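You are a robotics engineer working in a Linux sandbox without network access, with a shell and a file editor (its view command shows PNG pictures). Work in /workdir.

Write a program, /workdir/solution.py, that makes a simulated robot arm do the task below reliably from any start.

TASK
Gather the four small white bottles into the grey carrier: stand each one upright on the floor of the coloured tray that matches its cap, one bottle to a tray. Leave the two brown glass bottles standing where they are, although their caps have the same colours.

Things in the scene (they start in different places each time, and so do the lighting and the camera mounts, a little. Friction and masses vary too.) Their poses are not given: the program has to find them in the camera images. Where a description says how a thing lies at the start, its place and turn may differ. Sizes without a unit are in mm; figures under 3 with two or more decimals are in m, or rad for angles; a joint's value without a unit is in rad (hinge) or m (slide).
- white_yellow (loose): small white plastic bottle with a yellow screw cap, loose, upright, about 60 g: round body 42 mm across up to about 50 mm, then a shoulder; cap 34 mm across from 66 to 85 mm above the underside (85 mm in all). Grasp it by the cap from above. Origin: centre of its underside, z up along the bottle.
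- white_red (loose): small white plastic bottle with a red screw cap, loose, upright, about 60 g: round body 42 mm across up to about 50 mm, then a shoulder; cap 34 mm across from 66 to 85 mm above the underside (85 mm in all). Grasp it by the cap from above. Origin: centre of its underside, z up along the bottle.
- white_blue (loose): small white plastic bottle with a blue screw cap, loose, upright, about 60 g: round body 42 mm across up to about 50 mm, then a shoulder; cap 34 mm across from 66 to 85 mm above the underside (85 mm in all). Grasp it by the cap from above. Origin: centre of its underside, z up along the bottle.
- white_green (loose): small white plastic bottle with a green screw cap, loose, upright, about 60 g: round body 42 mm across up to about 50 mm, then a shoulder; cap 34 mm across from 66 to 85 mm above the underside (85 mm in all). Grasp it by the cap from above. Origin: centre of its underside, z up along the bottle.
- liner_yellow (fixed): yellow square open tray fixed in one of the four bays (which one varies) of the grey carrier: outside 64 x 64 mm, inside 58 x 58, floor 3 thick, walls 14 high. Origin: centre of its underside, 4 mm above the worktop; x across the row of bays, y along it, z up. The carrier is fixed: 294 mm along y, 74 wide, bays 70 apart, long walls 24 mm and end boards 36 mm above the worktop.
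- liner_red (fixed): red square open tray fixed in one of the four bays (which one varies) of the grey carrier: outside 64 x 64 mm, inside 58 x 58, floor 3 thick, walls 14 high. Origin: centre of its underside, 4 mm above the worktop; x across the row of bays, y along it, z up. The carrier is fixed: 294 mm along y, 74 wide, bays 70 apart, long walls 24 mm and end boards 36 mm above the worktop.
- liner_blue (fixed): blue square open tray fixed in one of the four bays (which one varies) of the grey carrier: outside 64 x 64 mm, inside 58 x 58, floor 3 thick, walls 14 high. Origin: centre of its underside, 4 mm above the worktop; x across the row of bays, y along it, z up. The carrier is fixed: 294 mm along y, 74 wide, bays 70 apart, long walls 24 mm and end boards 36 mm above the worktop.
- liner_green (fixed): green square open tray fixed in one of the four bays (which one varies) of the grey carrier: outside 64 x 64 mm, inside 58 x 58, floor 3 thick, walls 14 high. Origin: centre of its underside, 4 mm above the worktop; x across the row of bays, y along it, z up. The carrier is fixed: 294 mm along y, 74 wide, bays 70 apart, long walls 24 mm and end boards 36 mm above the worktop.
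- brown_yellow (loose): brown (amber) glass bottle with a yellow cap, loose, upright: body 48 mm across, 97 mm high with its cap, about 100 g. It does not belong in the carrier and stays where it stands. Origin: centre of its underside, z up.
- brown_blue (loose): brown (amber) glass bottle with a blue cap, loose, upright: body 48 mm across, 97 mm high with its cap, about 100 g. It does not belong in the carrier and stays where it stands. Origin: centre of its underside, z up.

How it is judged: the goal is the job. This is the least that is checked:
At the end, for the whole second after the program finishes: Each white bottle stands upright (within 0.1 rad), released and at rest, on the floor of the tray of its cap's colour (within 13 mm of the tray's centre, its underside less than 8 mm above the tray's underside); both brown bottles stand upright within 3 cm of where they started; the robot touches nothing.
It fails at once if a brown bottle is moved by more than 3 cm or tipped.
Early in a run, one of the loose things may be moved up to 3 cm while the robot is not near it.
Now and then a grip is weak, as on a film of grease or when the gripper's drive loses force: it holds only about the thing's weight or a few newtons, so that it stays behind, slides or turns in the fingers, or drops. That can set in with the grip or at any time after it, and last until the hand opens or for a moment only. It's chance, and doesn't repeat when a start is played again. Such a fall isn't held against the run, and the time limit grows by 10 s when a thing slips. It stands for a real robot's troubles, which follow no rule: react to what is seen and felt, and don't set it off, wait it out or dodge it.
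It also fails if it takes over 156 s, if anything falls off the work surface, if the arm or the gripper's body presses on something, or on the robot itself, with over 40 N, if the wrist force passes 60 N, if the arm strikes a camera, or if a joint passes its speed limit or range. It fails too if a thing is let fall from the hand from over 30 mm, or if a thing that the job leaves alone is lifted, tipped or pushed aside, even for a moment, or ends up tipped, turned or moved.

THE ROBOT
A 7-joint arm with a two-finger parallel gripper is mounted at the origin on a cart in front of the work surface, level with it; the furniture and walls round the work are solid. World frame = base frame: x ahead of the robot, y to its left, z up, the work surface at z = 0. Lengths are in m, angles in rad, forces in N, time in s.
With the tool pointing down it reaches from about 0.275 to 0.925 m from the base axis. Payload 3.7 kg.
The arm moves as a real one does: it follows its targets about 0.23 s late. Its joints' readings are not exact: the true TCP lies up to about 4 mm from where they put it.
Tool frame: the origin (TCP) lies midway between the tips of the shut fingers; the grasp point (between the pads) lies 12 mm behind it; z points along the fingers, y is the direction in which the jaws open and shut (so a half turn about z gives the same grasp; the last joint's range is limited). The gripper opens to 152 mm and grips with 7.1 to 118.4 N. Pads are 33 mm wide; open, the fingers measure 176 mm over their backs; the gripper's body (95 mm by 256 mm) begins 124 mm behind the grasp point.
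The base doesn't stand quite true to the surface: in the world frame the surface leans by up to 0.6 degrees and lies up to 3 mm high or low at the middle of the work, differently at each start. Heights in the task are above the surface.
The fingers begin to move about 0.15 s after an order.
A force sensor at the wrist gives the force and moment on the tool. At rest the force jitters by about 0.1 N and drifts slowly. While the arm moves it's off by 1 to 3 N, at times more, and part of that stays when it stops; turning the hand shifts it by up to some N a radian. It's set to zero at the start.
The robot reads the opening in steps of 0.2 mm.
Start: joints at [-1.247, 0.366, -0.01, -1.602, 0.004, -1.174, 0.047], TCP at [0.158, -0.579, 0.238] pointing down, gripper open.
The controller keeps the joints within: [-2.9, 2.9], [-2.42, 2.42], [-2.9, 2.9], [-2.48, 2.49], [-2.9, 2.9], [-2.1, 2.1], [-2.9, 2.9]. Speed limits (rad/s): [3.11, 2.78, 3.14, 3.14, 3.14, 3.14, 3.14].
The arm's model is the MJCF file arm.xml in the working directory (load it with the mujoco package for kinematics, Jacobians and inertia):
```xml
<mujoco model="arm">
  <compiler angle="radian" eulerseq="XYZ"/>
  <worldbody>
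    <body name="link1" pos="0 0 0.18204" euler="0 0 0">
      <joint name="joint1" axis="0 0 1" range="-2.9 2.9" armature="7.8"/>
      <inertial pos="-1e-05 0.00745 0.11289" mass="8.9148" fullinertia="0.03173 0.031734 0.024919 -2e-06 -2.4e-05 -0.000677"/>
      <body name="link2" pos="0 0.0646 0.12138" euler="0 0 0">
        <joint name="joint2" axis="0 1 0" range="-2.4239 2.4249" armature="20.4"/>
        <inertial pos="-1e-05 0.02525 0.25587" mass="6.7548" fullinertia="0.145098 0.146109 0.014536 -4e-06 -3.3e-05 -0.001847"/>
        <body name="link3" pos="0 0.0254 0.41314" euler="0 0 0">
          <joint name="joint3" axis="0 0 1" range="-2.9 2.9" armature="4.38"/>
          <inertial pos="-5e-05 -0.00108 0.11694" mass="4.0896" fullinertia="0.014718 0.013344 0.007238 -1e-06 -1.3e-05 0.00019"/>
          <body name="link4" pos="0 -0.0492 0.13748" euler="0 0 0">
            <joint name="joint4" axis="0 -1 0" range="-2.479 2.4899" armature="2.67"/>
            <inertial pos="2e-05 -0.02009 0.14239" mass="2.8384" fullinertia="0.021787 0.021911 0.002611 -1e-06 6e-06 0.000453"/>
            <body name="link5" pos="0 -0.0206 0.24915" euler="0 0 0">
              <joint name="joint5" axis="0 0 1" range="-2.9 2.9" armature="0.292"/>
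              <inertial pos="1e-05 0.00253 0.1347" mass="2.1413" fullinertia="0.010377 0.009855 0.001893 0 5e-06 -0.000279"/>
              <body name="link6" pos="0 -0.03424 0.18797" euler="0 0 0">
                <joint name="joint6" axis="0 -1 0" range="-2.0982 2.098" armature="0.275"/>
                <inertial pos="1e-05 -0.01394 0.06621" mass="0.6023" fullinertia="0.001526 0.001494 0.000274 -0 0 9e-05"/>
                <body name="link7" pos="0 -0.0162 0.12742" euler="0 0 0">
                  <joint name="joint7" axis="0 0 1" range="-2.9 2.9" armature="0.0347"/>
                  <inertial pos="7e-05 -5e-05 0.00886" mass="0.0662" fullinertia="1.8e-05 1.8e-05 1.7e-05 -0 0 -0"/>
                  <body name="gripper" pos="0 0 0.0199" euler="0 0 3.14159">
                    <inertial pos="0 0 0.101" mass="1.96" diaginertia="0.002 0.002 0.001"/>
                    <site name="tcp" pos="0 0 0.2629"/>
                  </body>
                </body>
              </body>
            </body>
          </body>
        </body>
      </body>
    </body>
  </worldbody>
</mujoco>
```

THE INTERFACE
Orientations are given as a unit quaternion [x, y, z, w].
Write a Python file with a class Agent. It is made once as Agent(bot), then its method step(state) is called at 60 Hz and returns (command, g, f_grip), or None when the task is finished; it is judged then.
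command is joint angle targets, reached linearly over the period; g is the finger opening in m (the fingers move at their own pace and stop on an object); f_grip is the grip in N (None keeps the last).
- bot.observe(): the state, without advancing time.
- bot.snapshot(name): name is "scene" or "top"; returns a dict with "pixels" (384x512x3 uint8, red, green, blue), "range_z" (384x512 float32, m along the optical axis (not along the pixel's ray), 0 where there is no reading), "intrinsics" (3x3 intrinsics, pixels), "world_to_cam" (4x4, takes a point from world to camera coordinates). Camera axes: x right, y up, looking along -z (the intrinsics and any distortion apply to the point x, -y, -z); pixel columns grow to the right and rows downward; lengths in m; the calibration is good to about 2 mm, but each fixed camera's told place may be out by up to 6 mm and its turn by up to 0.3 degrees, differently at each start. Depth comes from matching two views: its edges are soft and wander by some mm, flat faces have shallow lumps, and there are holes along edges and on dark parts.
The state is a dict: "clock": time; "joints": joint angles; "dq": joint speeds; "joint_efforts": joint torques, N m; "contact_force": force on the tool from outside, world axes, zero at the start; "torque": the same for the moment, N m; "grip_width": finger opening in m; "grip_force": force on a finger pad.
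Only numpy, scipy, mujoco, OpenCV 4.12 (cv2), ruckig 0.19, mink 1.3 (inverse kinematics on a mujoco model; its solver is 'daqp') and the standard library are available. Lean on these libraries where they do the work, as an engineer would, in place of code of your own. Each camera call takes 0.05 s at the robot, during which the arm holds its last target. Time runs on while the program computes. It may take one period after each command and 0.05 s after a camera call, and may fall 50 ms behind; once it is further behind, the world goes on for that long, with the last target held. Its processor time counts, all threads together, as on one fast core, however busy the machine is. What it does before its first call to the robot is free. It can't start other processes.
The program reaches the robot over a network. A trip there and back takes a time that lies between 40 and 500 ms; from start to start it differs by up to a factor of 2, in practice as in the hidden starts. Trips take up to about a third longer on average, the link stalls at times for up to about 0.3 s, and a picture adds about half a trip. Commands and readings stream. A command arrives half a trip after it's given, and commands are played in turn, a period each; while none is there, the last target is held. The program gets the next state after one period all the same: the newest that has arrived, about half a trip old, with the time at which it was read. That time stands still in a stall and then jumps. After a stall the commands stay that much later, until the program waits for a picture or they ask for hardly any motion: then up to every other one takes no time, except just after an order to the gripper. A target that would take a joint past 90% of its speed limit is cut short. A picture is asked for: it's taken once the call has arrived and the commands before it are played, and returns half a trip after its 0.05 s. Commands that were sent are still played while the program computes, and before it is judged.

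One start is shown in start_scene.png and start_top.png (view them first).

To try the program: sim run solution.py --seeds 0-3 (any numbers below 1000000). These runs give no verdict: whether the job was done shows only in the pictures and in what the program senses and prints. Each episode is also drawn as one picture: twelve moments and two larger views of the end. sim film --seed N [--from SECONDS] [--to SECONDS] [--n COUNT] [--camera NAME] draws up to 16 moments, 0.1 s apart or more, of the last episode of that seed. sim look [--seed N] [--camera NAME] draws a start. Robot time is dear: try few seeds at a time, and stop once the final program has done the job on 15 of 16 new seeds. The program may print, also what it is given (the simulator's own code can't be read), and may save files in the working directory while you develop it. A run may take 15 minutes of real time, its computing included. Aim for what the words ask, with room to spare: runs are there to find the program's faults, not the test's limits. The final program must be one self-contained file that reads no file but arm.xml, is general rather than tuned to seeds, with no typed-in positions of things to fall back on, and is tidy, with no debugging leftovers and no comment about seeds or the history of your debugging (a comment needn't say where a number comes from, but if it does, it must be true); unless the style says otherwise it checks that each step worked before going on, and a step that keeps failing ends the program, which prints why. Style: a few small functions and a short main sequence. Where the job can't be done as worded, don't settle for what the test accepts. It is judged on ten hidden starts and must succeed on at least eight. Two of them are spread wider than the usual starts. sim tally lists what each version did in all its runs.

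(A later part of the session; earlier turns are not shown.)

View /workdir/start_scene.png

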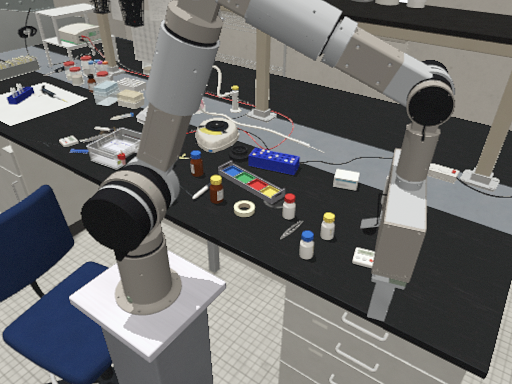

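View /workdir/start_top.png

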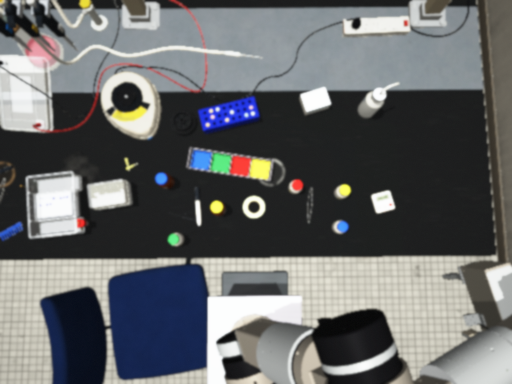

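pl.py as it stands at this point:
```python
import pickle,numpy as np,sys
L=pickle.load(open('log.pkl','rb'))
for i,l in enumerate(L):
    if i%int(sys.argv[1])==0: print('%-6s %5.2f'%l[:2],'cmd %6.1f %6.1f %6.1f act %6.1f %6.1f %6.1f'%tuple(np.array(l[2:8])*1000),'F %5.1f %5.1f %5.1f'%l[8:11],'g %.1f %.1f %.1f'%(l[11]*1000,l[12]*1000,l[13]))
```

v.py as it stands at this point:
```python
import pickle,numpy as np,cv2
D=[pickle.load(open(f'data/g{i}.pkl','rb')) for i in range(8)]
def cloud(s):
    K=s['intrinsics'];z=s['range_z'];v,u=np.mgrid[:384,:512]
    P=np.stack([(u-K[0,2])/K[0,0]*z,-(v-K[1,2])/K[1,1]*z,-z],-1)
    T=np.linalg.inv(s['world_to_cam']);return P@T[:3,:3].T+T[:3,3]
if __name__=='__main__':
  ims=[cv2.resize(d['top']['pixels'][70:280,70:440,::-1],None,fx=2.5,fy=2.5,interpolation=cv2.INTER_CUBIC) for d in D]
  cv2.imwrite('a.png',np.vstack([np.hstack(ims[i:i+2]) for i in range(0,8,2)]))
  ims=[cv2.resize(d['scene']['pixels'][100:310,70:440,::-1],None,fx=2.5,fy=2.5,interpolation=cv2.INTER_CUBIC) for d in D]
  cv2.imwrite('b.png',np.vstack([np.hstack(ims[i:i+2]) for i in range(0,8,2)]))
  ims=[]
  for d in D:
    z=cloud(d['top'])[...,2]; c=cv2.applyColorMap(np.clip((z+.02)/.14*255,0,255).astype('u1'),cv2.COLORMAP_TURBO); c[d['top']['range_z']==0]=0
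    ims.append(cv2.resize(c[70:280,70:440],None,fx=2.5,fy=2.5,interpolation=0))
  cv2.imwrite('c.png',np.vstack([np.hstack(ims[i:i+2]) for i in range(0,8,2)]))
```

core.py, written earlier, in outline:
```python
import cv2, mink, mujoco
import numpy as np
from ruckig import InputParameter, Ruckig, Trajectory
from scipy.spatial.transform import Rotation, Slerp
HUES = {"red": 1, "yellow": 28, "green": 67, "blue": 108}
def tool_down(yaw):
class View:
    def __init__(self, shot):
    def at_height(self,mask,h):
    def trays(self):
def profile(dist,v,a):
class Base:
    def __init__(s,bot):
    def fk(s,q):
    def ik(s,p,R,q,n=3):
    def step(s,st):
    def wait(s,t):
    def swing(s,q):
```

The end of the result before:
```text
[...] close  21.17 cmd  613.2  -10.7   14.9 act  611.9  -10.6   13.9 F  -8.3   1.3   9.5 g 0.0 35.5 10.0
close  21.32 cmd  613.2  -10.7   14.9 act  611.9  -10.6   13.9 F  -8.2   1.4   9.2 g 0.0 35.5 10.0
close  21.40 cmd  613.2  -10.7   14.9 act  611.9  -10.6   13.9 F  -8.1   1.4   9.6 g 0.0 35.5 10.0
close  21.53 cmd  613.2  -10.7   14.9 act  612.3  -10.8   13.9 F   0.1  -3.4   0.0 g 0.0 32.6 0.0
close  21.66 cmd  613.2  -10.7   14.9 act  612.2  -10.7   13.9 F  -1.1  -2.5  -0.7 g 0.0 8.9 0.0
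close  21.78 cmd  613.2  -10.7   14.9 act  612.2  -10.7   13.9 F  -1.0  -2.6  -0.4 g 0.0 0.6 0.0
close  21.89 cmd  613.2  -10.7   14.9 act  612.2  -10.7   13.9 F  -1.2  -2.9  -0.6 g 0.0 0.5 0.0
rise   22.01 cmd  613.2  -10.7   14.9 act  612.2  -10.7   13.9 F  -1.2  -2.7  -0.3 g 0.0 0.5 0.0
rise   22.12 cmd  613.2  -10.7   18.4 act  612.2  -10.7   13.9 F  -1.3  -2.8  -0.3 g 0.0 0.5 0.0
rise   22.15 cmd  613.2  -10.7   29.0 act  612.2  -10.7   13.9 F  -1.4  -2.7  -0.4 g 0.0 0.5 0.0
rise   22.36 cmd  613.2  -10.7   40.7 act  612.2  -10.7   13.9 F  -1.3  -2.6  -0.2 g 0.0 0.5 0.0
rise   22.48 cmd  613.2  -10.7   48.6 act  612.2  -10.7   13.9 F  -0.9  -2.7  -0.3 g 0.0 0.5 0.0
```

```bash
cd /workdir; cat core.py > e2.py; cat >> e2.py <<'E'
import pickle
class Agent(Base):
    def run(s):
        V=View(s.bot.snapshot('top'));T=V.trays();P=np.array(list(T.values()));P=P[np.argsort(P[:,1])]
        row=P[3]-P[0];yaw=np.arctan2(row[1],row[0]);c=P[1]-UP*.005
        s.g=0;s.f=8
        for k,y in enumerate([yaw,yaw-np.pi/2]):
            qs=[]
            for yy in (y,y+np.pi):
                q=s.q.copy();q[0]=0;qs.append(s.ik(c+UP*(.16 if k==0 else .04),tool_down(yy),q,40))
            q=min(qs,key=lambda q:abs(q[6]))
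            s.tag='swing';yield from s.swing(q)
            if k==0:
                s.tag='down';yield from s.line(c+UP*.018,.2)
                yield from s.wait(.6)
                s.tag='touch';f0=s.st['contact_force'].copy()
                yield from s.line(c-UP*.012,.006,lambda:s.st['contact_force'][2]-f0[2]>4)
                p=s.fk(s.st['joints'])[0];print('floor',(p-c)*1000);zf=p[2]
                s.tag='back';yield from s.line(p+UP*.015,.1)
            s.tag='in';yield from s.line(np.r_[c[:2],zf+.005],.05)
            a=np.array([np.cos(y),np.sin(y),0])
            for d in (-.007,.007):
                yield from s.line(np.r_[c[:2],zf+.005]+a*d,.05)
                yield from s.wait(.6)
                s.tag='open';f0=s.st['contact_force'].copy()
                for g in np.arange(0,.05,.04*DT):
                    s.g=g;yield
                yield from s.wait(.4)
                p=s.fk(s.st['joints'])[0];w=s.st['grip_width'];F=s.st['contact_force']-f0
                print(k,d,'pos',(p-c)@a*1000,'z',(p[2]-zf)*1000,'w',w*1000,'F',F@a,F[2],'edge',((p-c)@a-np.sign(F@a)*w/2)*1000)
                s.g=0;s.tag='close'
                yield from s.wait(.4)
            s.tag='rise';yield from s.line(c+UP*.04,.1)
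        pickle.dump(s.log,open('log.pkl','wb'))
E
sim run e2.py --seeds 1-2; python pl.py 4 | grep -A14 -B3 -m1 back
cat > p2.py <<'E'
from v import *
import core
for d in D[:3]:
    V=core.View(d['top']);p=V.points;m=(p[...,0]>.3)&(p[...,0]<.9)&(abs(p[...,1])<.6)&(V.height>.12)
    print(p[m].min(0),p[m].max(0))
im=np.hstack([D[2]['scene']['pixels'][235:290,290:370],D[2]['scene']['pixels'][170:225,230:310]])
cv2.imwrite('a.png',cv2.resize(im[...,::-1],None,fx=9,fy=9,interpolation=cv2.INTER_CUBIC))
E
python p2.py; sim film --seed 1 --from 6 --to 12 --n 4
```

View /workdir/a.png

```text
seed 1: ran (25.33 s)
  peaks (forces smoothed over 0.04 s; joint_speed as a share of its limit): {'wrist_N': 33.22, 'joint_speed': 0.42}
  printed:
    floor [0.10436253 0.44790356 1.09194467]
    0 -0.007 pos -10.148426497821044 z 5.06924855250962 w 34.662 F -16.400449346193835 -3.7971489240867147 edge 7.182573502178956
    0 0.007 pos 5.472749315922376 z 4.9693111799169465 w 3.4979999999999998 F -15.606623725080242 -4.7567597397295325 edge 7.221749315922375
    1 -0.007 pos -2.3146814179407067 z 5.18704555641486 w 22.259999999999998 F 15.76758108606071 -3.908400089529232 edge -13.444681417940707
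    1 0.007 pos 4.310559679791805 z 5.106870203902936 w 35.456999999999994 F -7.416016079697023 7.442496286553701 edge 22.0390596797918
seed 2: ran (25.7 s)
  peaks (forces smoothed over 0.04 s; joint_speed as a share of its limit): {'wrist_N': 36.6, 'joint_speed': 0.41}
  printed:
    floor [ 0.17566214  0.76003327 -1.36211903]
    0 -0.007 pos -6.551353435673952 z 5.110314654707349 w 28.938 F 15.90185357458862 4.298256764659435 edge -21.02035343567395
    0 0.007 pos 5.216776524038939 z 5.139445276550192 w 18.921 F -16.325338592567935 4.292764926242075 edge 14.67727652403894
    1 -0.007 pos -3.0061418145349674 z 5.287610896877515 w 35.297999999999995 F 12.169659495433898 -3.5531223982165394 edge -20.655141814534964
    1 0.007 pos 2.3930769707467765 z 4.977007522558363 w 24.804 F -15.874159268554841 16.60739016381235 edge 14.795076970746775
seed 1 drawn, picture: /workdir/pics/film_11_1.png
seed 2 drawn, picture: /workdir/pics/film_11_2.png
2 run
touch   6.94 cmd  602.8 -129.5    4.5 act  602.9 -129.1    7.0 F   0.1   0.5   0.2 g 0.0 0.5 0.0
touch   7.01 cmd  602.8 -129.5    4.1 act  602.9 -129.0    6.6 F   0.3  -0.0   0.4 g 0.0 0.5 0.0
touch   7.07 cmd  602.8 -129.5    3.7 act  602.9 -128.8    6.2 F  -0.1   0.3   0.1 g 0.0 0.5 0.0
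back    7.13 cmd  602.8 -129.5    3.5 act  602.9 -128.7    5.9 F  -1.6   1.1   9.1 g 0.0 0.5 4.2
back    7.20 cmd  602.8 -129.5    4.6 act  602.9 -128.8    5.9 F  -1.2   5.1  13.8 g 0.0 0.5 6.7
back    7.27 cmd  602.8 -129.3    8.1 act  602.9 -128.8    5.9 F  -1.2   5.4  13.9 g 0.0 0.5 6.8
back    7.34 cmd  602.9 -129.1   13.1 act  602.9 -128.8    5.9 F  -3.4   5.9  15.6 g 0.0 0.5 7.7
back    7.40 cmd  602.9 -128.9   17.9 act  602.9 -128.8    5.9 F  -3.9   6.5  21.5 g 0.0 0.5 10.6
back    7.47 cmd  602.9 -128.8   20.5 act  602.9 -128.8    5.8 F  -5.8   7.9  35.8 g 0.0 0.5 17.8
back    7.53 cmd  602.9 -128.7   21.0 act  602.9 -128.8    5.8 F  -5.4   8.0  35.8 g 0.0 0.5 17.7
in      7.60 cmd  602.9 -128.8   20.8 act  602.9 -128.8    5.8 F  -5.7   8.0  35.7 g 0.0 0.5 17.7
in      7.66 cmd  602.9 -128.9   19.3 act  602.9 -128.8    5.8 F  -1.4   6.9  31.6 g 0.0 0.5 15.8
in      7.74 cmd  602.9 -129.1   16.2 act  601.7 -128.8    6.2 F  -1.0  -0.7  -1.1 g 0.0 0.5 0.0
in      7.80 cmd  602.8 -129.3   13.0 act  599.6 -128.6    7.4 F  -0.5   0.0  -0.5 g 0.0 0.5 0.0
in      7.88 cmd  602.8 -129.5   11.2 act  597.9 -128.6    9.9 F  -0.6  -0.6  -0.1 g 0.0 0.5 0.0
in      7.92 cmd  602.8 -129.5   11.0 act  597.6 -128.5   11.4 F  -0.2  -0.0   0.0 g 0.0 0.5 0.0
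in      8.00 cmd  602.7 -129.8   11.0 act  597.9 -128.6   14.0 F  -0.0   0.1   0.8 g 0.0 0.5 0.0
in      8.07 cmd  602.4 -131.7   11.0 act  598.9 -128.7   14.9 F  -0.0   0.9   1.0 g 0.0 0.5 0.0
[ 0.7839644  -0.44011016  0.12006795] [0.89999034 0.59624422 0.56403885]
[ 0.78582884 -0.46846324  0.11888245] [0.8999561  0.58913642 0.58834709]
[ 0.77429081 -0.44387864  0.1278556 ] [0.89981931 0.59644485 0.56199228]
picture: /workdir/pics/part_0_1.png
Traceback (most recent call last):
  File "/workdir/pl.py", line 4, in <module>
    if i%int(sys.argv[1])==0: print('%-6s %5.2f'%l[:2],'cmd %6.1f %6.1f %6.1f act %6.1f %6.1f %6.1f'%tuple(np.array(l[2:8])*1000),'F %5.1f %5.1f %5.1f'%l[8:11],'g %.1f %.1f %.1f'%(l[11]*1000,l[12]*1000,l[13]))
                              ~~~~~^^^^^^^^^^^^^^^^^^^^^^^^^^^^^^^^^^^^^^^^^^^^^^^^^^^^^^^^^^^^^^^^^^^^^^^^^^^^^^^^^^^^^^^^^^^^^^^^^^^^^^^^^^^^^^^^^^^^^^^^^^^^^^^^^^^^^^^^^^^^^^^^^^^^^^^^^^^^^^^^^^^^^^^^^^^^^^
BrokenPipeError: [Errno 32] Broken pipe
```

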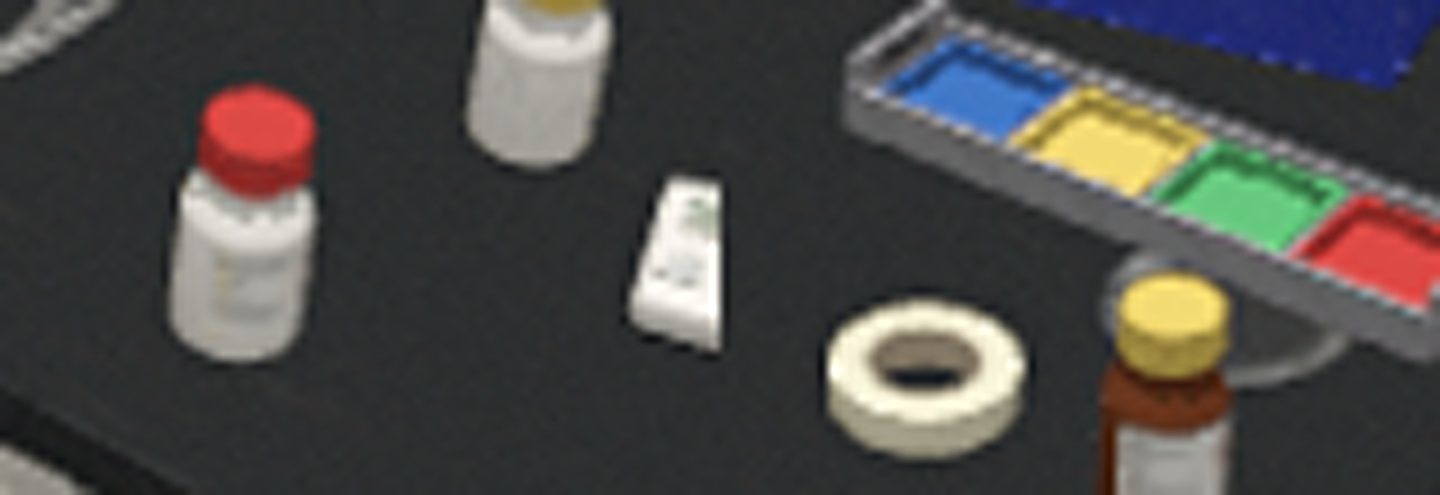

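```bash
cd /workdir; cat > solution.py <<'E'
"""Stand each white bottle in the tray that has the colour of its cap.

The top camera finds everything. Its offset from the arm is measured once by feeling the floor
and walls of a tray. Then: look, move one bottle, look again, until all four are seen in place.
Positions are in the camera's idea of the world frame; Arm adds the offset.
"""
from collections import namedtuple

import cv2
import mink
import mujoco
import numpy as np
from ruckig import InputParameter, Ruckig, Synchronization, Trajectory
from scipy.spatial import cKDTree
from scipy.spatial.transform import Rotation

DT = 1 / 60
UP = np.array([0.0, 0.0, 1.0])
HUES = {"red": 1, "yellow": 28, "green": 67, "blue": 107}  # OpenCV scale, 0..180
BROWN_CAPS = ("yellow", "blue")
REACH = (0.275, 0.925)

BOTTLE_HEIGHT, CAP_WIDTH = 0.085, 0.034
TRAY_FLOOR, TRAY_INSIDE, TRAY_PITCH = 0.007, 0.058, 0.070
FINGER_THICKNESS, PAD_WIDTH = 0.0112, 0.033

GRASP_HEIGHT = 0.066  # fingertips above the bottle's underside
HOVER = 0.145  # fingertips above the bench when the empty hand travels
LOW_CARRY, HIGH_CARRY = 0.058, 0.125  # bottle's underside above the bench
GRIP = 15.0
TOUCH_FORCE = 3.5
MAX_TRIES = 4

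Blob = namedtuple("Blob", "mask height width")
Cap = namedtuple("Cap", "top height")


class Failure(Exception):
    """The job cannot go on."""


class Retry(Exception):
    """This try at a bottle went wrong; look again."""


def heading(yaw):
    return np.array([np.cos(yaw), np.sin(yaw), 0.0])


def gap(a, b):
    """Horizontal distance between points."""
    return np.linalg.norm((a - b)[..., :2], axis=-1)


# ---------------------------------------------------------------- seeing

class View:
    """One picture, with every pixel's place and its height above the fitted bench plane."""

    def __init__(self, shot):
        depth, k = shot["range_z"], shot["intrinsics"]
        pose = np.linalg.inv(shot["world_to_cam"])
        v, u = np.indices(depth.shape)
        rays = np.dstack([(u - k[0, 2]) / k[0, 0], (k[1, 2] - v) / k[1, 1], -np.ones(u.shape)])
        self.eye, self.rays, self.focal = pose[:3, 3], rays @ pose[:3, :3].T, k[0, 0]
        self.points = self.eye + self.rays * np.where(depth > 0, depth, np.nan)[..., None]
        self.hsv = cv2.cvtColor(shot["pixels"], cv2.COLOR_RGB2HSV).astype(int)

        p = self.points[::2, ::2].reshape(-1, 3)
        p = p[(abs(p[:, 2]) < 0.025) & (p[:, 0] > REACH[0]) & (gap(p, 0) < REACH[1])]
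        terms, keep = np.c_[p[:, :2], np.ones(len(p))], slice(None)
        for tolerance in (0.008, 0.005, 0.004, 0.004):
            fit = np.linalg.lstsq(terms[keep], p[keep, 2], rcond=None)[0]
            keep = abs(terms @ fit - p[:, 2]) < tolerance
        self.normal, self.level = np.r_[-fit[:2], 1.0], fit[2]
        self.height = self.points @ self.normal - self.level

    def above(self, point, height):
        """The point at this height above the bench, over or under the given one."""
        return point + UP * (height + self.level - point @ self.normal)

    def project(self, mask, height):
        """Where the pixels' rays meet a level above the bench; sharper than their depth."""
        rays = self.rays[mask]
        reach = (height + self.level - self.eye @ self.normal) / (rays @ self.normal)
        return self.eye + rays * reach[:, None]

    def coloured(self, colour):
        hue, saturation, value = self.hsv.transpose(2, 0, 1)
        return (abs((hue - HUES[colour] + 90) % 180 - 90) < 9) & (saturation > 85) & (value > 100)

    def blobs(self, mask):
        """Compact patches within reach; width is that of a disc of the same area."""
        count, labels, stats, _ = cv2.connectedComponentsWithStats(mask.astype(np.uint8))
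        for i in range(1, count):
            _, _, w, h, area = stats[i]
            if area < 25 or max(w, h) ** 2 > 3.5 * area:
                continue
            patch = labels == i
            heights = self.height[patch & np.isfinite(self.height)]
            if len(heights) > 10 and gap(self.project(patch, 0.05).mean(0), 0) < REACH[1]:
                height = np.percentile(heights, 80)
                pixel = (self.eye[2] - height) / self.focal
                yield Blob(patch, height, 2 * np.sqrt(area / np.pi) * pixel)

    def obstacles(self, lowest, without):
        """Search tree over everything higher than `lowest`, but for the bottle at `without`."""
        p = self.points[self.height > lowest]
        return cKDTree(p[gap(p, without) > 0.035, :2])


def find_trays(view):
    """The middle of each tray's floor, fitted as an evenly spaced row, and the row's yaw."""
    seen = {}
    for colour in HUES:
        blobs = [b for b in view.blobs(view.coloured(colour))
                 if 0.004 < b.height < 0.025 and 0.055 < b.width < 0.085]
        if len(blobs) != 1:
            raise Failure(f"saw {len(blobs)} {colour} trays")
        seen[colour] = view.project(blobs[0].mask, 0.012).mean(0)
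    centres = np.array(list(seen.values()))
    middle = centres.mean(0)
    row = np.linalg.svd(centres - middle)[2][0]
    slots = np.argsort(np.argsort(centres @ row)) - 1.5
    fitted = middle + np.outer(slots * TRAY_PITCH, row)
    if gap(fitted, centres).max() > 0.010:
        raise Failure("the trays seen do not form a row")
    trays = {c: view.above(p, TRAY_FLOOR) for c, p in zip(seen, fitted)}
    return trays, np.arctan2(row[1], row[0])


def find_caps(view, colour):
    """Caps of standing bottles, lowest first."""
    coloured = view.coloured(colour)
    # Colour alone gives the best outline, but a cap over its own tray needs depth to cut it out.
    whole = [b for b in view.blobs(coloured) if b.width < 0.050]
    caps = []
    for blob in view.blobs(coloured & ~(view.height < 0.050)):
        if 0.072 < blob.height < 0.115 and 0.025 < blob.width < 0.050:
            mask = next((b.mask for b in whole if (b.mask & blob.mask).any()), blob.mask)
            centre = view.project(mask, blob.height - 0.007).mean(0)
            caps.append(Cap(view.above(centre, blob.height), blob.height))
    return sorted(caps, key=lambda cap: cap.height)


def find_browns(view):
    """Where the brown bottles stand: of two caps of one colour, theirs is the higher."""
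    browns = {}
    for colour in BROWN_CAPS:
        caps = find_caps(view, colour)
        if len(caps) != 2 or caps[1].height - caps[0].height < 0.004:
            raise Failure(f"cannot tell the white bottle with the {colour} cap from the brown one")
        browns[colour] = caps[1].top
    return browns


def find_white(view, colour, browns):
    """The cap of the white bottle of this colour, or None if it is not seen standing."""
    caps = find_caps(view, colour)
    if caps and colour in browns:
        caps.pop(np.argmin([gap(cap.top, browns[colour]) for cap in caps]))
    return min(caps, key=lambda cap: abs(cap.height - BOTTLE_HEIGHT), default=None)


def is_seated(cap, tray):
    return gap(cap.top, tray) < 0.009 and abs(cap.height - BOTTLE_HEIGHT - TRAY_FLOOR) < 0.006


# ---------------------------------------------------------------- planning

def choose_jaws(view, spot, bottle, openings):
    """Yaw and opening that keep the hand at `spot` clear of all but the given bottle.

    Jaws square to the line from the base are preferred, as the arm strays along that line.
    """
    near_fingers, near_body = view.obstacles(0.050, bottle), view.obstacles(0.170, bottle)
    grid = np.stack(np.meshgrid(*[np.linspace(-1, 1, 9)] * 2), -1).reshape(-1, 2)
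    square = np.arctan2(spot[1], spot[0]) + np.pi / 2
    options = []
    for opening in openings:
        for turn in np.radians(np.arange(-90, 90, 10)):
            axes = np.array([heading(square + turn)[:2], heading(square + turn + np.pi / 2)[:2]])
            fingers = spot[:2] + grid * [opening / 2 + FINGER_THICKNESS, PAD_WIDTH / 2] @ axes
            body = spot[:2] + grid * [0.128, 0.048] @ axes
            room = min(near_fingers.query(fingers)[0].min(), near_body.query(body)[0].min(), 0.025)
            options.append((room + 0.1 * opening - 0.003 * abs(turn), square + turn, opening))
    return max(options)[1:]


def choose_route(view, start, goal):
    """Waypoints for the bottle's underside: low and round other things if there is room."""
    obstacles = view.obstacles(0.042, start)
    offsets = np.mgrid[-0.21:0.22:0.03, -0.21:0.22:0.03, 0:1].reshape(3, -1).T
    vias = (start + goal) / 2 + offsets
    vias = vias[(vias[:, 0] > min(start[0], goal[0])) & (gap(vias, 0) < REACH[1] - 0.1)]
    share = np.linspace(0, 1, 40)[:, None]
    options = []
    for stops in [[goal]] + [[via, goal] for via in vias]:
        legs = list(zip([start] + stops, stops))
        path = np.vstack([a + share * (b - a) for a, b in legs])
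        room = obstacles.query(path[:, :2], distance_upper_bound=0.065)[0].clip(max=0.065)
        if room.min() > 0.035:
            length = sum(gap(a, b) + 0.1 for a, b in legs)
            options.append((length + 12 * (0.065 - room.min()) + 20 * (0.065 - room.mean()), stops))
    if not options:
        return [view.above(p, HIGH_CARRY) for p in (start, goal)]
    return [view.above(p, LOW_CARRY) for p in [start] + min(options, key=lambda o: o[0])[1]]


def tool_down(yaw):
    """Fingers pointing down, jaws moving along the given heading."""
    jaws = heading(yaw)
    return Rotation.from_matrix(np.c_[np.cross(UP, jaws), jaws, -UP])


def profile(travel, speed, acceleration):
    """Jerk-limited straight move from rest to rest, one sample per period."""
    n = len(travel)
    job, path = InputParameter(n), Trajectory(n)
    job.current_position, job.target_position = [0.0] * n, list(travel)
    job.max_velocity, job.max_acceleration = list(speed), list(acceleration)
    job.max_jerk, job.synchronization = [8 * a for a in acceleration], Synchronization.Phase
    Ruckig(n).calculate(job, path)
    for t in np.arange(0, path.duration, DT):
        yield np.array(path.at_time(min(t + DT, path.duration))[0])


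# ---------------------------------------------------------------- moving

class Arm:
    """The current targets, and moves as generators that yield once per period."""

    def __init__(self, state):
        model = mujoco.MjModel.from_xml_path("arm.xml")
        self.config = mink.Configuration(model)
        self.tool_task = mink.FrameTask("tcp", "site", 1.0, 1.0)
        self.posture_task = mink.PostureTask(model, [0, 0, 0.02, 0, 0.002, 0, 0])
        self.posture_task.set_target(np.zeros(7))
        self.state, self.stale = state, 0
        self.home = self.joints = np.array(state["joints"])
        self.opening, self.grip = state["grip_width"], GRIP
        self.offset = np.zeros(3)

    def read(self, state):
        self.stale = self.stale + 1 if state["clock"] == self.state["clock"] else 0
        self.state = state

    def pose(self, joints):
        self.config.update(joints)
        tool = self.config.get_transform_frame_to_world("tcp", "site").as_matrix()
        return tool[:3, 3] - self.offset, Rotation.from_matrix(tool[:3, :3])

    def tcp(self):
        return self.pose(self.state["joints"])[0]

    def solve(self, point, rotation, joints, rounds=3):
        self.config.update(joints)
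        self.tool_task.set_target(mink.SE3.from_rotation_and_translation(
            mink.SO3.from_matrix(rotation.as_matrix()), point + self.offset))
        for _ in range(rounds):
            step = mink.solve_ik(self.config, [self.tool_task, self.posture_task], 1.0, "daqp", 1e-6)
            self.config.integrate_inplace(step / max(1.0, abs(step).max() / 0.4), 1.0)
        return self.config.q.copy()

    def facing_down(self, point, yaw):
        """Joints for the tool pointing down, by the half turn nearer the last joint's middle."""
        guess = np.r_[np.arctan2(point[1], point[0]), self.home[1:]]
        yaw = guess[0] + np.pi / 2 + (yaw - guess[0]) % np.pi - np.pi / 2
        options = [self.solve(point, tool_down(y), guess, 25) for y in (yaw, yaw + np.pi)]
        joints = min(options, key=lambda q: abs(q[6]))
        if np.linalg.norm(self.pose(joints)[0] - point) > 0.002:
            raise Failure(f"{point.round(3)} is out of reach")
        return joints

    def wait(self, seconds):
        for _ in range(round(seconds / DT)):
            yield

    def settle(self, tolerance=0.002):
        """Wait for the arm to catch up with its target."""
        for _ in range(round(2.0 / DT)):
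            yield
            error = np.linalg.norm(self.tcp() - self.pose(self.joints)[0])
            if error < tolerance and abs(self.state["joints"] - self.joints).max() < 0.02:
                return

    def swing(self, joints):
        start = self.joints
        for moved in profile(joints - start, [1.3] * 6 + [2.0], [2.5] * 6 + [4.0]):
            self.joints = start + moved
            yield

    def line(self, point, speed, rotation=None, stop=lambda: False):
        """Straight move of the TCP. Returns True if `stop` ended it."""
        start, turned = self.pose(self.joints)
        turn = np.zeros(3) if rotation is None else (rotation * turned.inv()).as_rotvec()
        span = max(np.linalg.norm(point - start), np.linalg.norm(turn) * speed / 1.2, 1e-6)
        for moved in profile([span], [speed], [0.7]):
            share = moved[0] / span
            self.joints = self.solve(start + share * (point - start),
                                     Rotation.from_rotvec(share * turn) * turned, self.joints)
            yield
            if stop():
                return True
        return False

    def rise(self, distance, speed=0.2):
        yield from self.line(self.pose(self.joints)[0] + UP * distance, speed)

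    def feel_down(self, distance, speed):
        """Lower slowly, pausing while the link stalls. Returns the TCP at contact, or None."""
        yield from self.settle()
        unloaded = self.state["contact_force"][2]
        for _ in self.line(self.pose(self.joints)[0] - UP * distance, speed):
            yield
            while self.stale > 3:
                yield
            if self.state["contact_force"][2] - unloaded > TOUCH_FORCE:
                return self.tcp()
        return None

    def jaws(self, opening, speed=0.08):
        """Move the fingers gently and wait for them. Returns the width at which they stopped."""
        start = self.state["grip_width"]
        for self.opening in np.linspace(start, opening, 2 + int(abs(opening - start) / speed / DT)):
            yield
        widths = {}
        for tick in range(round(2.0 / DT)):
            yield
            width = widths[self.state["clock"]] = self.state["grip_width"]
            blocked = self.state["grip_force"] > 3 and np.ptp(list(widths.values())[-8:]) < 0.0005
            if abs(width - opening) < 0.002 or (blocked and len(widths) >= 8):
                break
        return width


# ---------------------------------------------------------------- the job

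def feel_walls(arm, floor, yaw):
    """Open the fingers in a tray. Returns how far its middle is from `floor` along the jaws."""
    yield from arm.line(floor + UP * 0.005, 0.06)
    yield from arm.settle()
    unloaded = arm.state["contact_force"]
    width = yield from arm.jaws(0.044, speed=0.045)
    side = -np.sign((arm.state["contact_force"] - unloaded) @ heading(yaw))
    middle = (arm.tcp() - floor) @ heading(yaw) + side * ((width - TRAY_INSIDE) / 2 + FINGER_THICKNESS)
    arm.opening = 0.0
    yield from arm.wait(0.3)
    yield from arm.rise(0.030)
    return middle if width < 0.040 else None


def calibrate(arm, view, trays, row):
    """Measure the offset between camera and arm on the floor and walls of an inner tray."""
    middle = np.mean(list(trays.values()), 0)
    tray = min(trays.values(), key=lambda t: gap(t, middle))
    across = row + np.pi / 2
    arm.opening, arm.grip = 0.0, 8.0
    yield from arm.swing(arm.facing_down(view.above(tray, HOVER), row))
    for shift in (0.0, 0.008, -0.008):  # the pads may land on a wall
        spot = tray + shift * heading(across)
        yield from arm.line(spot + UP * 0.019, 0.15)
        floor = yield from arm.feel_down(0.032, 0.006)
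        yield from arm.rise(0.012, 0.1)
        if floor is None:
            raise Failure("felt no floor in the tray")
        spot[2] = floor[2]
        along = yield from feel_walls(arm, spot, row)
        if along is not None:
            break
    else:
        raise Failure("the fingers do not get into the tray")
    spot += along * heading(row)
    yield from arm.swing(arm.facing_down(spot + UP * 0.040, across))
    sideways = yield from feel_walls(arm, spot, across)
    if sideways is None:
        raise Failure("felt no wall across the tray")
    arm.offset = spot + sideways * heading(across) - tray
    arm.grip = GRIP
    yield from arm.line(view.above(tray, HOVER), 0.25)


def pick(arm, view, foot):
    """Close the fingers on the cap of the bottle that stands at `foot`."""
    yaw, arm.opening = choose_jaws(view, foot, foot, (0.100, 0.080, 0.060))
    yield from arm.swing(arm.facing_down(view.above(foot, HOVER), yaw))
    yield from arm.settle(0.010)
    yield from arm.line(foot + UP * GRASP_HEIGHT, 0.12)
    yield from arm.settle()
    width = yield from arm.jaws(0.020)
    if abs(width - CAP_WIDTH) > 0.003:
        yield from arm.jaws(0.060)
        raise Retry(f"the fingers closed to {width * 1000:.0f} mm")


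def place(arm, view, foot, goal):
    """Carry the held bottle from `foot` to `goal`, lower it until it stands, and let go."""
    def lost():
        return arm.state["grip_width"] < CAP_WIDTH - 0.008

    yaw, opening = choose_jaws(view, goal, foot, (0.060, 0.052))
    route = [p + UP * GRASP_HEIGHT for p in choose_route(view, foot, goal)]
    rotation = arm.pose(arm.facing_down(route[-1], yaw))[1]
    for i, point in enumerate(route):
        if (yield from arm.line(point, 0.2, rotation if i else None, lost)):
            raise Retry("it slipped from the fingers")
    yield from arm.settle(0.005)
    yield from arm.line(goal + UP * (GRASP_HEIGHT + 0.020), 0.12, stop=lost)
    contact = None if lost() else (yield from arm.feel_down(0.030, 0.010))
    if lost():
        raise Retry("it slipped from the fingers")
    yield from arm.jaws(opening)
    if contact is None:
        raise Retry("felt no floor under it")


class Agent:
    def __init__(self, bot):
        self.bot = bot
        self.arm = Arm(bot.observe())
        self.job = self.run()

    def step(self, state):
        self.arm.read(state)
        try:
            next(self.job)
        except StopIteration:
            return None
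        except Failure as reason:
            print(f"Giving up: {reason}.")
            return None
        return self.arm.joints, float(self.arm.opening), self.arm.grip

    def look(self):
        """Take the arm out of the top camera's way and take a picture."""
        yield from self.arm.swing(self.arm.home)
        yield from self.arm.wait(0.1)
        return View(self.bot.snapshot("top"))

    def run(self):
        arm = self.arm
        view = yield from self.look()
        trays, row = find_trays(view)
        browns = find_browns(view)
        yield from calibrate(arm, view, trays, row)
        tries = dict.fromkeys(HUES, 0)
        while True:
            view = yield from self.look()
            caps = {colour: find_white(view, colour, browns) for colour in HUES}
            todo = [c for c in HUES if caps[c] is None or not is_seated(caps[c], trays[c])]
            if not todo:
                print("All four white bottles stand in their trays.")
                return
            colour = min(todo, key=lambda c: gap(caps[c].top, trays[c]) if caps[c] else np.inf)
            tries[colour] += 1
            if tries[colour] > MAX_TRIES:
                raise Failure(f"the {colour} bottle is not in its tray after {MAX_TRIES} tries")
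            try:
                if caps[colour] is None:
                    raise Retry("it is not seen standing")
                cap = caps[colour]
                foot = view.above(cap.top, TRAY_FLOOR if cap.height > 0.089 else 0.0)
                yield from pick(arm, view, foot)
                yield from place(arm, view, foot, trays[colour])
            except Retry as reason:
                print(f"The {colour} bottle: {reason}.")
            tip = arm.pose(arm.joints)[0]
            yield from arm.line(np.maximum(tip, view.above(tip, HOVER)), 0.2)
E
cat > p3.py <<'E'
from v import *
import solution as S,time
np.set_printoptions(precision=1,suppress=True,linewidth=160)
for d in D:
    t=time.time();V=S.View(d['top']);T,row=S.find_trays(V);B=S.find_browns(V)
    print([(c[0],[round(k.height*1000) for k in S.find_caps(V,c)]) for c in S.HUES],round(time.time()-t,2))
    for c in S.HUES:
        t=time.time();w=S.find_white(V,c,B);f=V.above(w.top,0);y,o=S.choose_jaws(V,f,f,(.1,.08,.06));r=S.choose_route(V,f,T[c])
        print('  ',c,f*1000,round(np.degrees(y-np.arctan2(f[1],f[0]))-90),o,len(r),round(r[0][2],2),round(time.time()-t,2))
E
python p3.py
cat > dev_tail.py <<'E'

# ---- dev logging
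import pickle as _pk, os as _os
_Agent=Agent
class _Bot:
    def __init__(s,b,a): s.b=b;s.a=a
    def observe(s): return s.b.observe()
    def snapshot(s,n):
        r=s.b.snapshot(n);s.a.shots.append((s.a.arm.state['clock'],n,r));return r
class Agent(_Agent):
    def __init__(s,bot):
        s.shots=[];s.log=[];super().__init__(_Bot(bot,s))
    def step(s,st):
        r=super().step(st);a=s.arm
        g=s.job;names=[]
        while g is not None and getattr(g,'gi_frame',None): names.append(g.gi_code.co_name);g=g.gi_yieldfrom
        s.log.append(('.'.join(names[1:3]),st['clock'],*a.pose(a.joints)[0],*a.tcp(),*st['contact_force'],a.opening,st['grip_width'],st['grip_force'],*st['torque']))
        if r is None:
            import time
            fn='logs/%d.pkl'%(time.time_ns()//1000%10**10);_pk.dump((s.log,s.shots,a.offset),open(fn,'wb'));print(fn,'offset',(a.offset*1000).round(1))
        return r
E
mkdir -p logs
cat > an.py <<'E'
import pickle,sys,numpy as np,solution as S,itertools
np.set_printoptions(precision=1,suppress=True,linewidth=180)
for fn in sys.argv[1:]:
    L,shots,off=pickle.load(open(fn,'rb'));print('==',fn,off*1000,'T',L[-1][1])
    tops=[(t,S.View(r)) for t,n,r in shots if n=='top'];T,row=S.find_trays(tops[0][1]);prev=None
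    for t,V in tops:
        cur={c:S.find_caps(V,c) for c in S.HUES};o=[]
        for c in cur:
            for k in cur[c]:
                if prev and min([S.gap(k.top,j.top) for j in prev[c]]+[9])>.003:
                    o.append(f'{c} moved {1000*min([S.gap(k.top,j.top) for j in prev[c]]+[9]):.0f} h{k.height*1000:.0f} tray{(k.top-T[c])[:2]*1000}')
        print(' %.1f'%t,sum(map(len,cur.values())),o);prev=cur
    for k,g in itertools.groupby(L,lambda l:l[0].split('.')[0]):
        g=list(g);A=np.array([l[1:] for l in g]);F=np.linalg.norm(A[:,7:10],axis=1)
        s=''
        if k=='place':
            fd=[l for l in g if l[0].endswith('feel_down')];hold=np.array([l[1:] for l in g if not l[0].endswith('jaws')])
            s='w %.1f-%.1f gf %.1f-%.1f'%(hold[:,11].min()*1e3,hold[:,11].max()*1e3,hold[:,12].min(),hold[:,12].max())
            if fd: p=np.array(fd[-1][5:8]);tr=min(T.values(),key=lambda t:S.gap(t,p));s+=' contact '+str((p-tr-[0,0,S.GRASP_HEIGHT])*1000)
        if k not in('look',''):print('   %s %.1f-%.1f Fmax %.0f'%(k,A[0,0],A[-1,0],F.max()),s)
E
cat > go.sh <<'E'
cat solution.py ${2:-dev_tail.py} > dev.py; rm -rf logs.old; mv logs logs.old; mkdir logs; sim run dev.py --seeds $1 | grep -v 'drawn'
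E
```

```text
[('r', [85]), ('y', [87, 99]), ('g', [85]), ('b', [85, 97])] 0.25
   red [597.1 250.7   4.2] 0 0.1 2 0.06 0.14
   yellow [457.6 -88.2   2.1] 0 0.1 2 0.06 0.21
   green [637.5 315.2   4.6] 0 0.1 3 0.06 0.12
   blue [ 606.4 -336.5    0.5] 0 0.1 2 0.06 0.12
[('r', [85]), ('y', [86, 97]), ('g', [84]), ('b', [85, 95])] 0.21
   red [ 573.6 -444.5   -2.8] 0 0.1 2 0.06 0.13
   yellow [413.9 357.1   3.9] 0 0.1 3 0.06 0.17
   green [545.2  88.9   2. ] 0 0.1 2 0.06 0.25
   blue [594.8 372.8   4.8] -30 0.1 3 0.06 0.16
Traceback (most recent call last):
  File "/workdir/p3.py", line 5, in <module>
    t=time.time();V=S.View(d['top']);T,row=S.find_trays(V);B=S.find_browns(V)
                                           ~~~~~~~~~~~~^^^
  File "/workdir/solution.py", line 119, in find_trays
    raise Failure(f"saw {len(blobs)} {colour} trays")
solution.Failure: saw 2 blue trays
```

```bash
cd /workdir; python - <<'E'
s=open('solution.py').read()
a=s.index('def find_trays');b=s.index('def find_caps')
s=s[:a]+'''def fit_row(centres):
    """The evenly spaced row nearest to four points: (misfit, its points, its yaw)."""
    middle = centres.mean(0)
    row = np.linalg.svd(centres - middle)[2][0]
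    slots = np.argsort(np.argsort(centres @ row)) - 1.5
    fitted = middle + np.outer(slots * TRAY_PITCH, row)
    return gap(fitted, centres).max(), fitted, np.arctan2(row[1], row[0])


def find_trays(view):
    """The middle of each tray's floor, and the yaw of the row."""
    candidates = [[view.project(b.mask, 0.012).mean(0) for b in view.blobs(view.coloured(colour))
                   if 0.004 < b.height < 0.025 and 0.050 < b.width < 0.090] for colour in HUES]
    rows = [fit_row(np.array(centres)) for centres in product(*candidates)]
    misfit, centres, yaw = min(rows, key=lambda row: row[0], default=(np.inf, None, None))
    if misfit > 0.010:
        raise Failure("no row of four trays is in sight")
    return {colour: view.above(p, TRAY_FLOOR) for colour, p in zip(HUES, centres)}, yaw


'''+s[b:]
s=s.replace("import namedtuple\n","import namedtuple\nfrom itertools import product\n").replace("- 90) < 9)","- 90) < 8)")
s=s.replace('''foot = view.above(cap.top, TRAY_FLOOR if cap.height > 0.089 else 0.0)''','''in_carrier = min(gap(cap.top, tray) for tray in trays.values()) < TRAY_PITCH / 2
                foot = view.above(cap.top, max(cap.height - BOTTLE_HEIGHT, TRAY_FLOOR) * in_carrier)''')
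open('solution.py','w').write(s)
E
python p3.py | grep '^\['; sh go.sh 0-3; python an.py logs/*
```

```text
[('r', [85]), ('y', [87, 99]), ('g', [85]), ('b', [85, 97])] 0.21
[('r', [85]), ('y', [86, 97]), ('g', [84]), ('b', [85, 95])] 0.21
[('r', [85]), ('y', [84, 95]), ('g', [84]), ('b', [86, 97])] 0.17
[('r', [87]), ('y', [86, 95]), ('g', [86]), ('b', [86, 94])] 0.15
[('r', [84]), ('y', [83, 97]), ('g', [83]), ('b', [86, 96])] 0.14
[('r', [88]), ('y', [84, 96]), ('g', [86]), ('b', [85, 96])] 0.15
[('r', [83]), ('y', [85, 97]), ('g', [84]), ('b', [85, 96])] 0.15
[('r', [84]), ('y', [85, 96]), ('g', [85]), ('b', [86, 100])] 0.15
seed 0: ran (79.96 s, 0.22 s of it while the program computed)
  peaks (forces smoothed over 0.04 s; joint_speed as a share of its limit): {'wrist_N': 35.51, 'joint_speed': 0.62}
  printed:
    All four white bottles stand in their trays.
    logs/6385764091.pkl offset [-1.9 -2.2  0.3]
seed 1: ran (82.53 s, 0.14 s of it while the program computed)
  peaks (forces smoothed over 0.04 s; joint_speed as a share of its limit): {'wrist_N': 35.08, 'joint_speed': 0.6}
  printed:
    The green bottle: felt no floor under it.
    All four white bottles stand in their trays.
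    logs/6409840320.pkl offset [ 6.  -9.4  0.9]
seed 2: ran (83.53 s, 0.11 s of it while the program computed)
  peaks (forces smoothed over 0.04 s; joint_speed as a share of its limit): {'wrist_N': 37.76, 'joint_speed': 0.62}
  printed:
    All four white bottles stand in their trays.
    logs/6392825252.pkl offset [-3.3 -2.9 -1.4]
seed 3: ran (82.56 s, 0.16 s of it while the program computed)
  peaks (forces smoothed over 0.04 s; joint_speed as a share of its limit): {'wrist_N': 36.48, 'joint_speed': 0.61}
  printed:
    All four white bottles stand in their trays.
    logs/6384015110.pkl offset [ 2.7  3.3 -6.8]
4 run
== logs/6384015110.pkl [ 2.7  3.3 -6.8] T 80.8333
 0.0 6 []
 19.5 6 ['yellow moved 20 h87 tray[-149.1 -392.5]']
 35.2 6 ['blue moved 208 h92 tray[0.7 0.3]']
 51.0 6 ['green moved 303 h94 tray[0.5 1.3]']
 65.2 6 ['red moved 359 h89 tray[0.6 5.3]']
 80.8 6 ['yellow moved 231 h92 tray[-3.4  1.9]']
   calibrate 0.0-17.7 Fmax 36 
   pick 19.5-25.0 Fmax 7 
   place 25.1-32.5 Fmax 31 w 33.7-33.7 gf 15.0-15.0 contact [ 0.   0.  -0.4]
   line 32.5-33.4 Fmax 5 
   pick 35.2-40.6 Fmax 6 
   place 40.6-48.4 Fmax 29 w 33.7-33.7 gf 15.0-15.0 contact [-0.  -0.  -0.7]
   line 48.5-49.2 Fmax 5 
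   pick 51.0-55.4 Fmax 5 
   place 55.4-62.7 Fmax 33 w 33.5-33.5 gf 15.0-15.0 contact [ 0.  -0.3  1. ]
   line 62.7-63.5 Fmax 4 
   pick 65.2-69.9 Fmax 6 
   place 69.9-78.2 Fmax 31 w 33.5-33.5 gf 15.0-15.0 contact [0.  0.  1.4]
   line 78.2-79.0 Fmax 4 
== logs/6385764091.pkl [-1.9 -2.2  0.3] T 78.25
 0.0 6 []
 17.9 6 ['red moved 17 h84 tray[-36.3 137.6]']
 33.3 6 ['red moved 142 h94 tray[-0.9  0.3]']
 47.7 6 ['yellow moved 224 h93 tray[-1.7  0.5]']
 62.0 6 ['blue moved 327 h94 tray[0.8 1. ]']
 78.2 6 ['green moved 395 h94 tray[ 1.7 -0.4]']
   calibrate 0.0-16.2 Fmax 21 
   pick 17.9-23.4 Fmax 6 
   place 23.4-30.6 Fmax 33 w 33.7-33.7 gf 15.0-15.0 contact [-0.   0.1  0.1]
   line 30.6-31.4 Fmax 5 
   pick 33.3-38.3 Fmax 5 
   place 38.3-45.1 Fmax 36 w 33.7-33.7 gf 15.0-15.0 contact [-0.   0.6 -0. ]
   line 45.1-45.9 Fmax 6 
   pick 47.7-52.2 Fmax 7 
   place 52.3-59.4 Fmax 37 w 33.7-33.7 gf 15.0-15.0 contact [ 0.   0.  -0.1]
   line 59.4-60.2 Fmax 5 
   pick 62.0-67.2 Fmax 7 
   place 67.2-75.8 Fmax 37 w 33.7-33.7 gf 14.9-14.9 contact [ 0. -0.  0.]
   line 75.8-76.6 Fmax 5 
== logs/6392825252.pkl [-3.3 -2.9 -1.4] T 81.775
 0.0 6 []
 18.4 6 ['blue moved 27 h86 tray[-23.6 389.8]']
 33.2 6 ['green moved 290 h91 tray[0.5 0.7]']
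 49.2 6 ['red moved 388 h90 tray[-1.7  1.1]']
 65.0 6 ['blue moved 213 h90 tray[ 0.9 -0.6]']
 81.8 6 ['yellow moved 216 h92 tray[1.4 1. ]']
   calibrate 0.0-16.7 Fmax 38 
   pick 18.4-23.8 Fmax 7 
   place 23.8-30.9 Fmax 34 w 33.7-33.7 gf 14.9-14.9 contact [0.  0.  0.8]
   line 30.9-31.7 Fmax 2 
   pick 33.2-38.0 Fmax 5 
   place 38.0-46.7 Fmax 34 w 33.7-33.7 gf 14.9-15.0 contact [-0.   0.2 -0.7]
   line 46.7-47.5 Fmax 4 
   pick 49.2-54.7 Fmax 6 
   place 54.8-62.4 Fmax 37 w 33.7-33.7 gf 15.0-15.0 contact [-0.  -0.2  0.9]
   line 62.4-63.2 Fmax 4 
   pick 65.0-70.6 Fmax 6 
   place 70.6-79.4 Fmax 35 w 33.5-33.5 gf 15.0-15.0 contact [-0.2 -0.8  0.4]
   line 79.4-80.2 Fmax 5 
== logs/6409840320.pkl [ 6.  -9.4  0.9] T 80.7
 0.0 6 []
 19.3 6 ['yellow moved 22 h86 tray[-129.7  112.7]']
 33.5 6 ['yellow moved 171 h90 tray[0.4 2.1]']
 48.8 6 ['green moved 235 h92 tray[1.  1.9]']
 64.2 6 ['blue moved 259 h90 tray[1.2 4.1]']
 80.7 6 ['red moved 385 h93 tray[-0.2  0.5]']
   calibrate 0.0-17.5 Fmax 36 
   pick 19.3-24.6 Fmax 6 
   place 24.6-31.1 Fmax 31 w 33.7-33.7 gf 15.0-15.0 contact [0.  0.1 0.6]
   line 31.1-31.9 Fmax 3 
   pick 33.5-38.6 Fmax 8 
   place 38.6-46.1 Fmax 5 w 33.5-33.7 gf 15.0-15.0 contact [ 0.   0.  -5.9]
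   line 46.2-47.0 Fmax 4 
   pick 48.8-53.7 Fmax 6 
   place 53.7-61.6 Fmax 32 w 33.7-33.7 gf 15.0-15.0 contact [-0.   0.  -0.8]
   line 61.6-62.5 Fmax 4 
   pick 64.2-69.9 Fmax 10 
   place 69.9-78.1 Fmax 30 w 33.7-33.7 gf 14.9-15.0 contact [0.  0.1 1.6]
   line 78.1-78.9 Fmax 4
```

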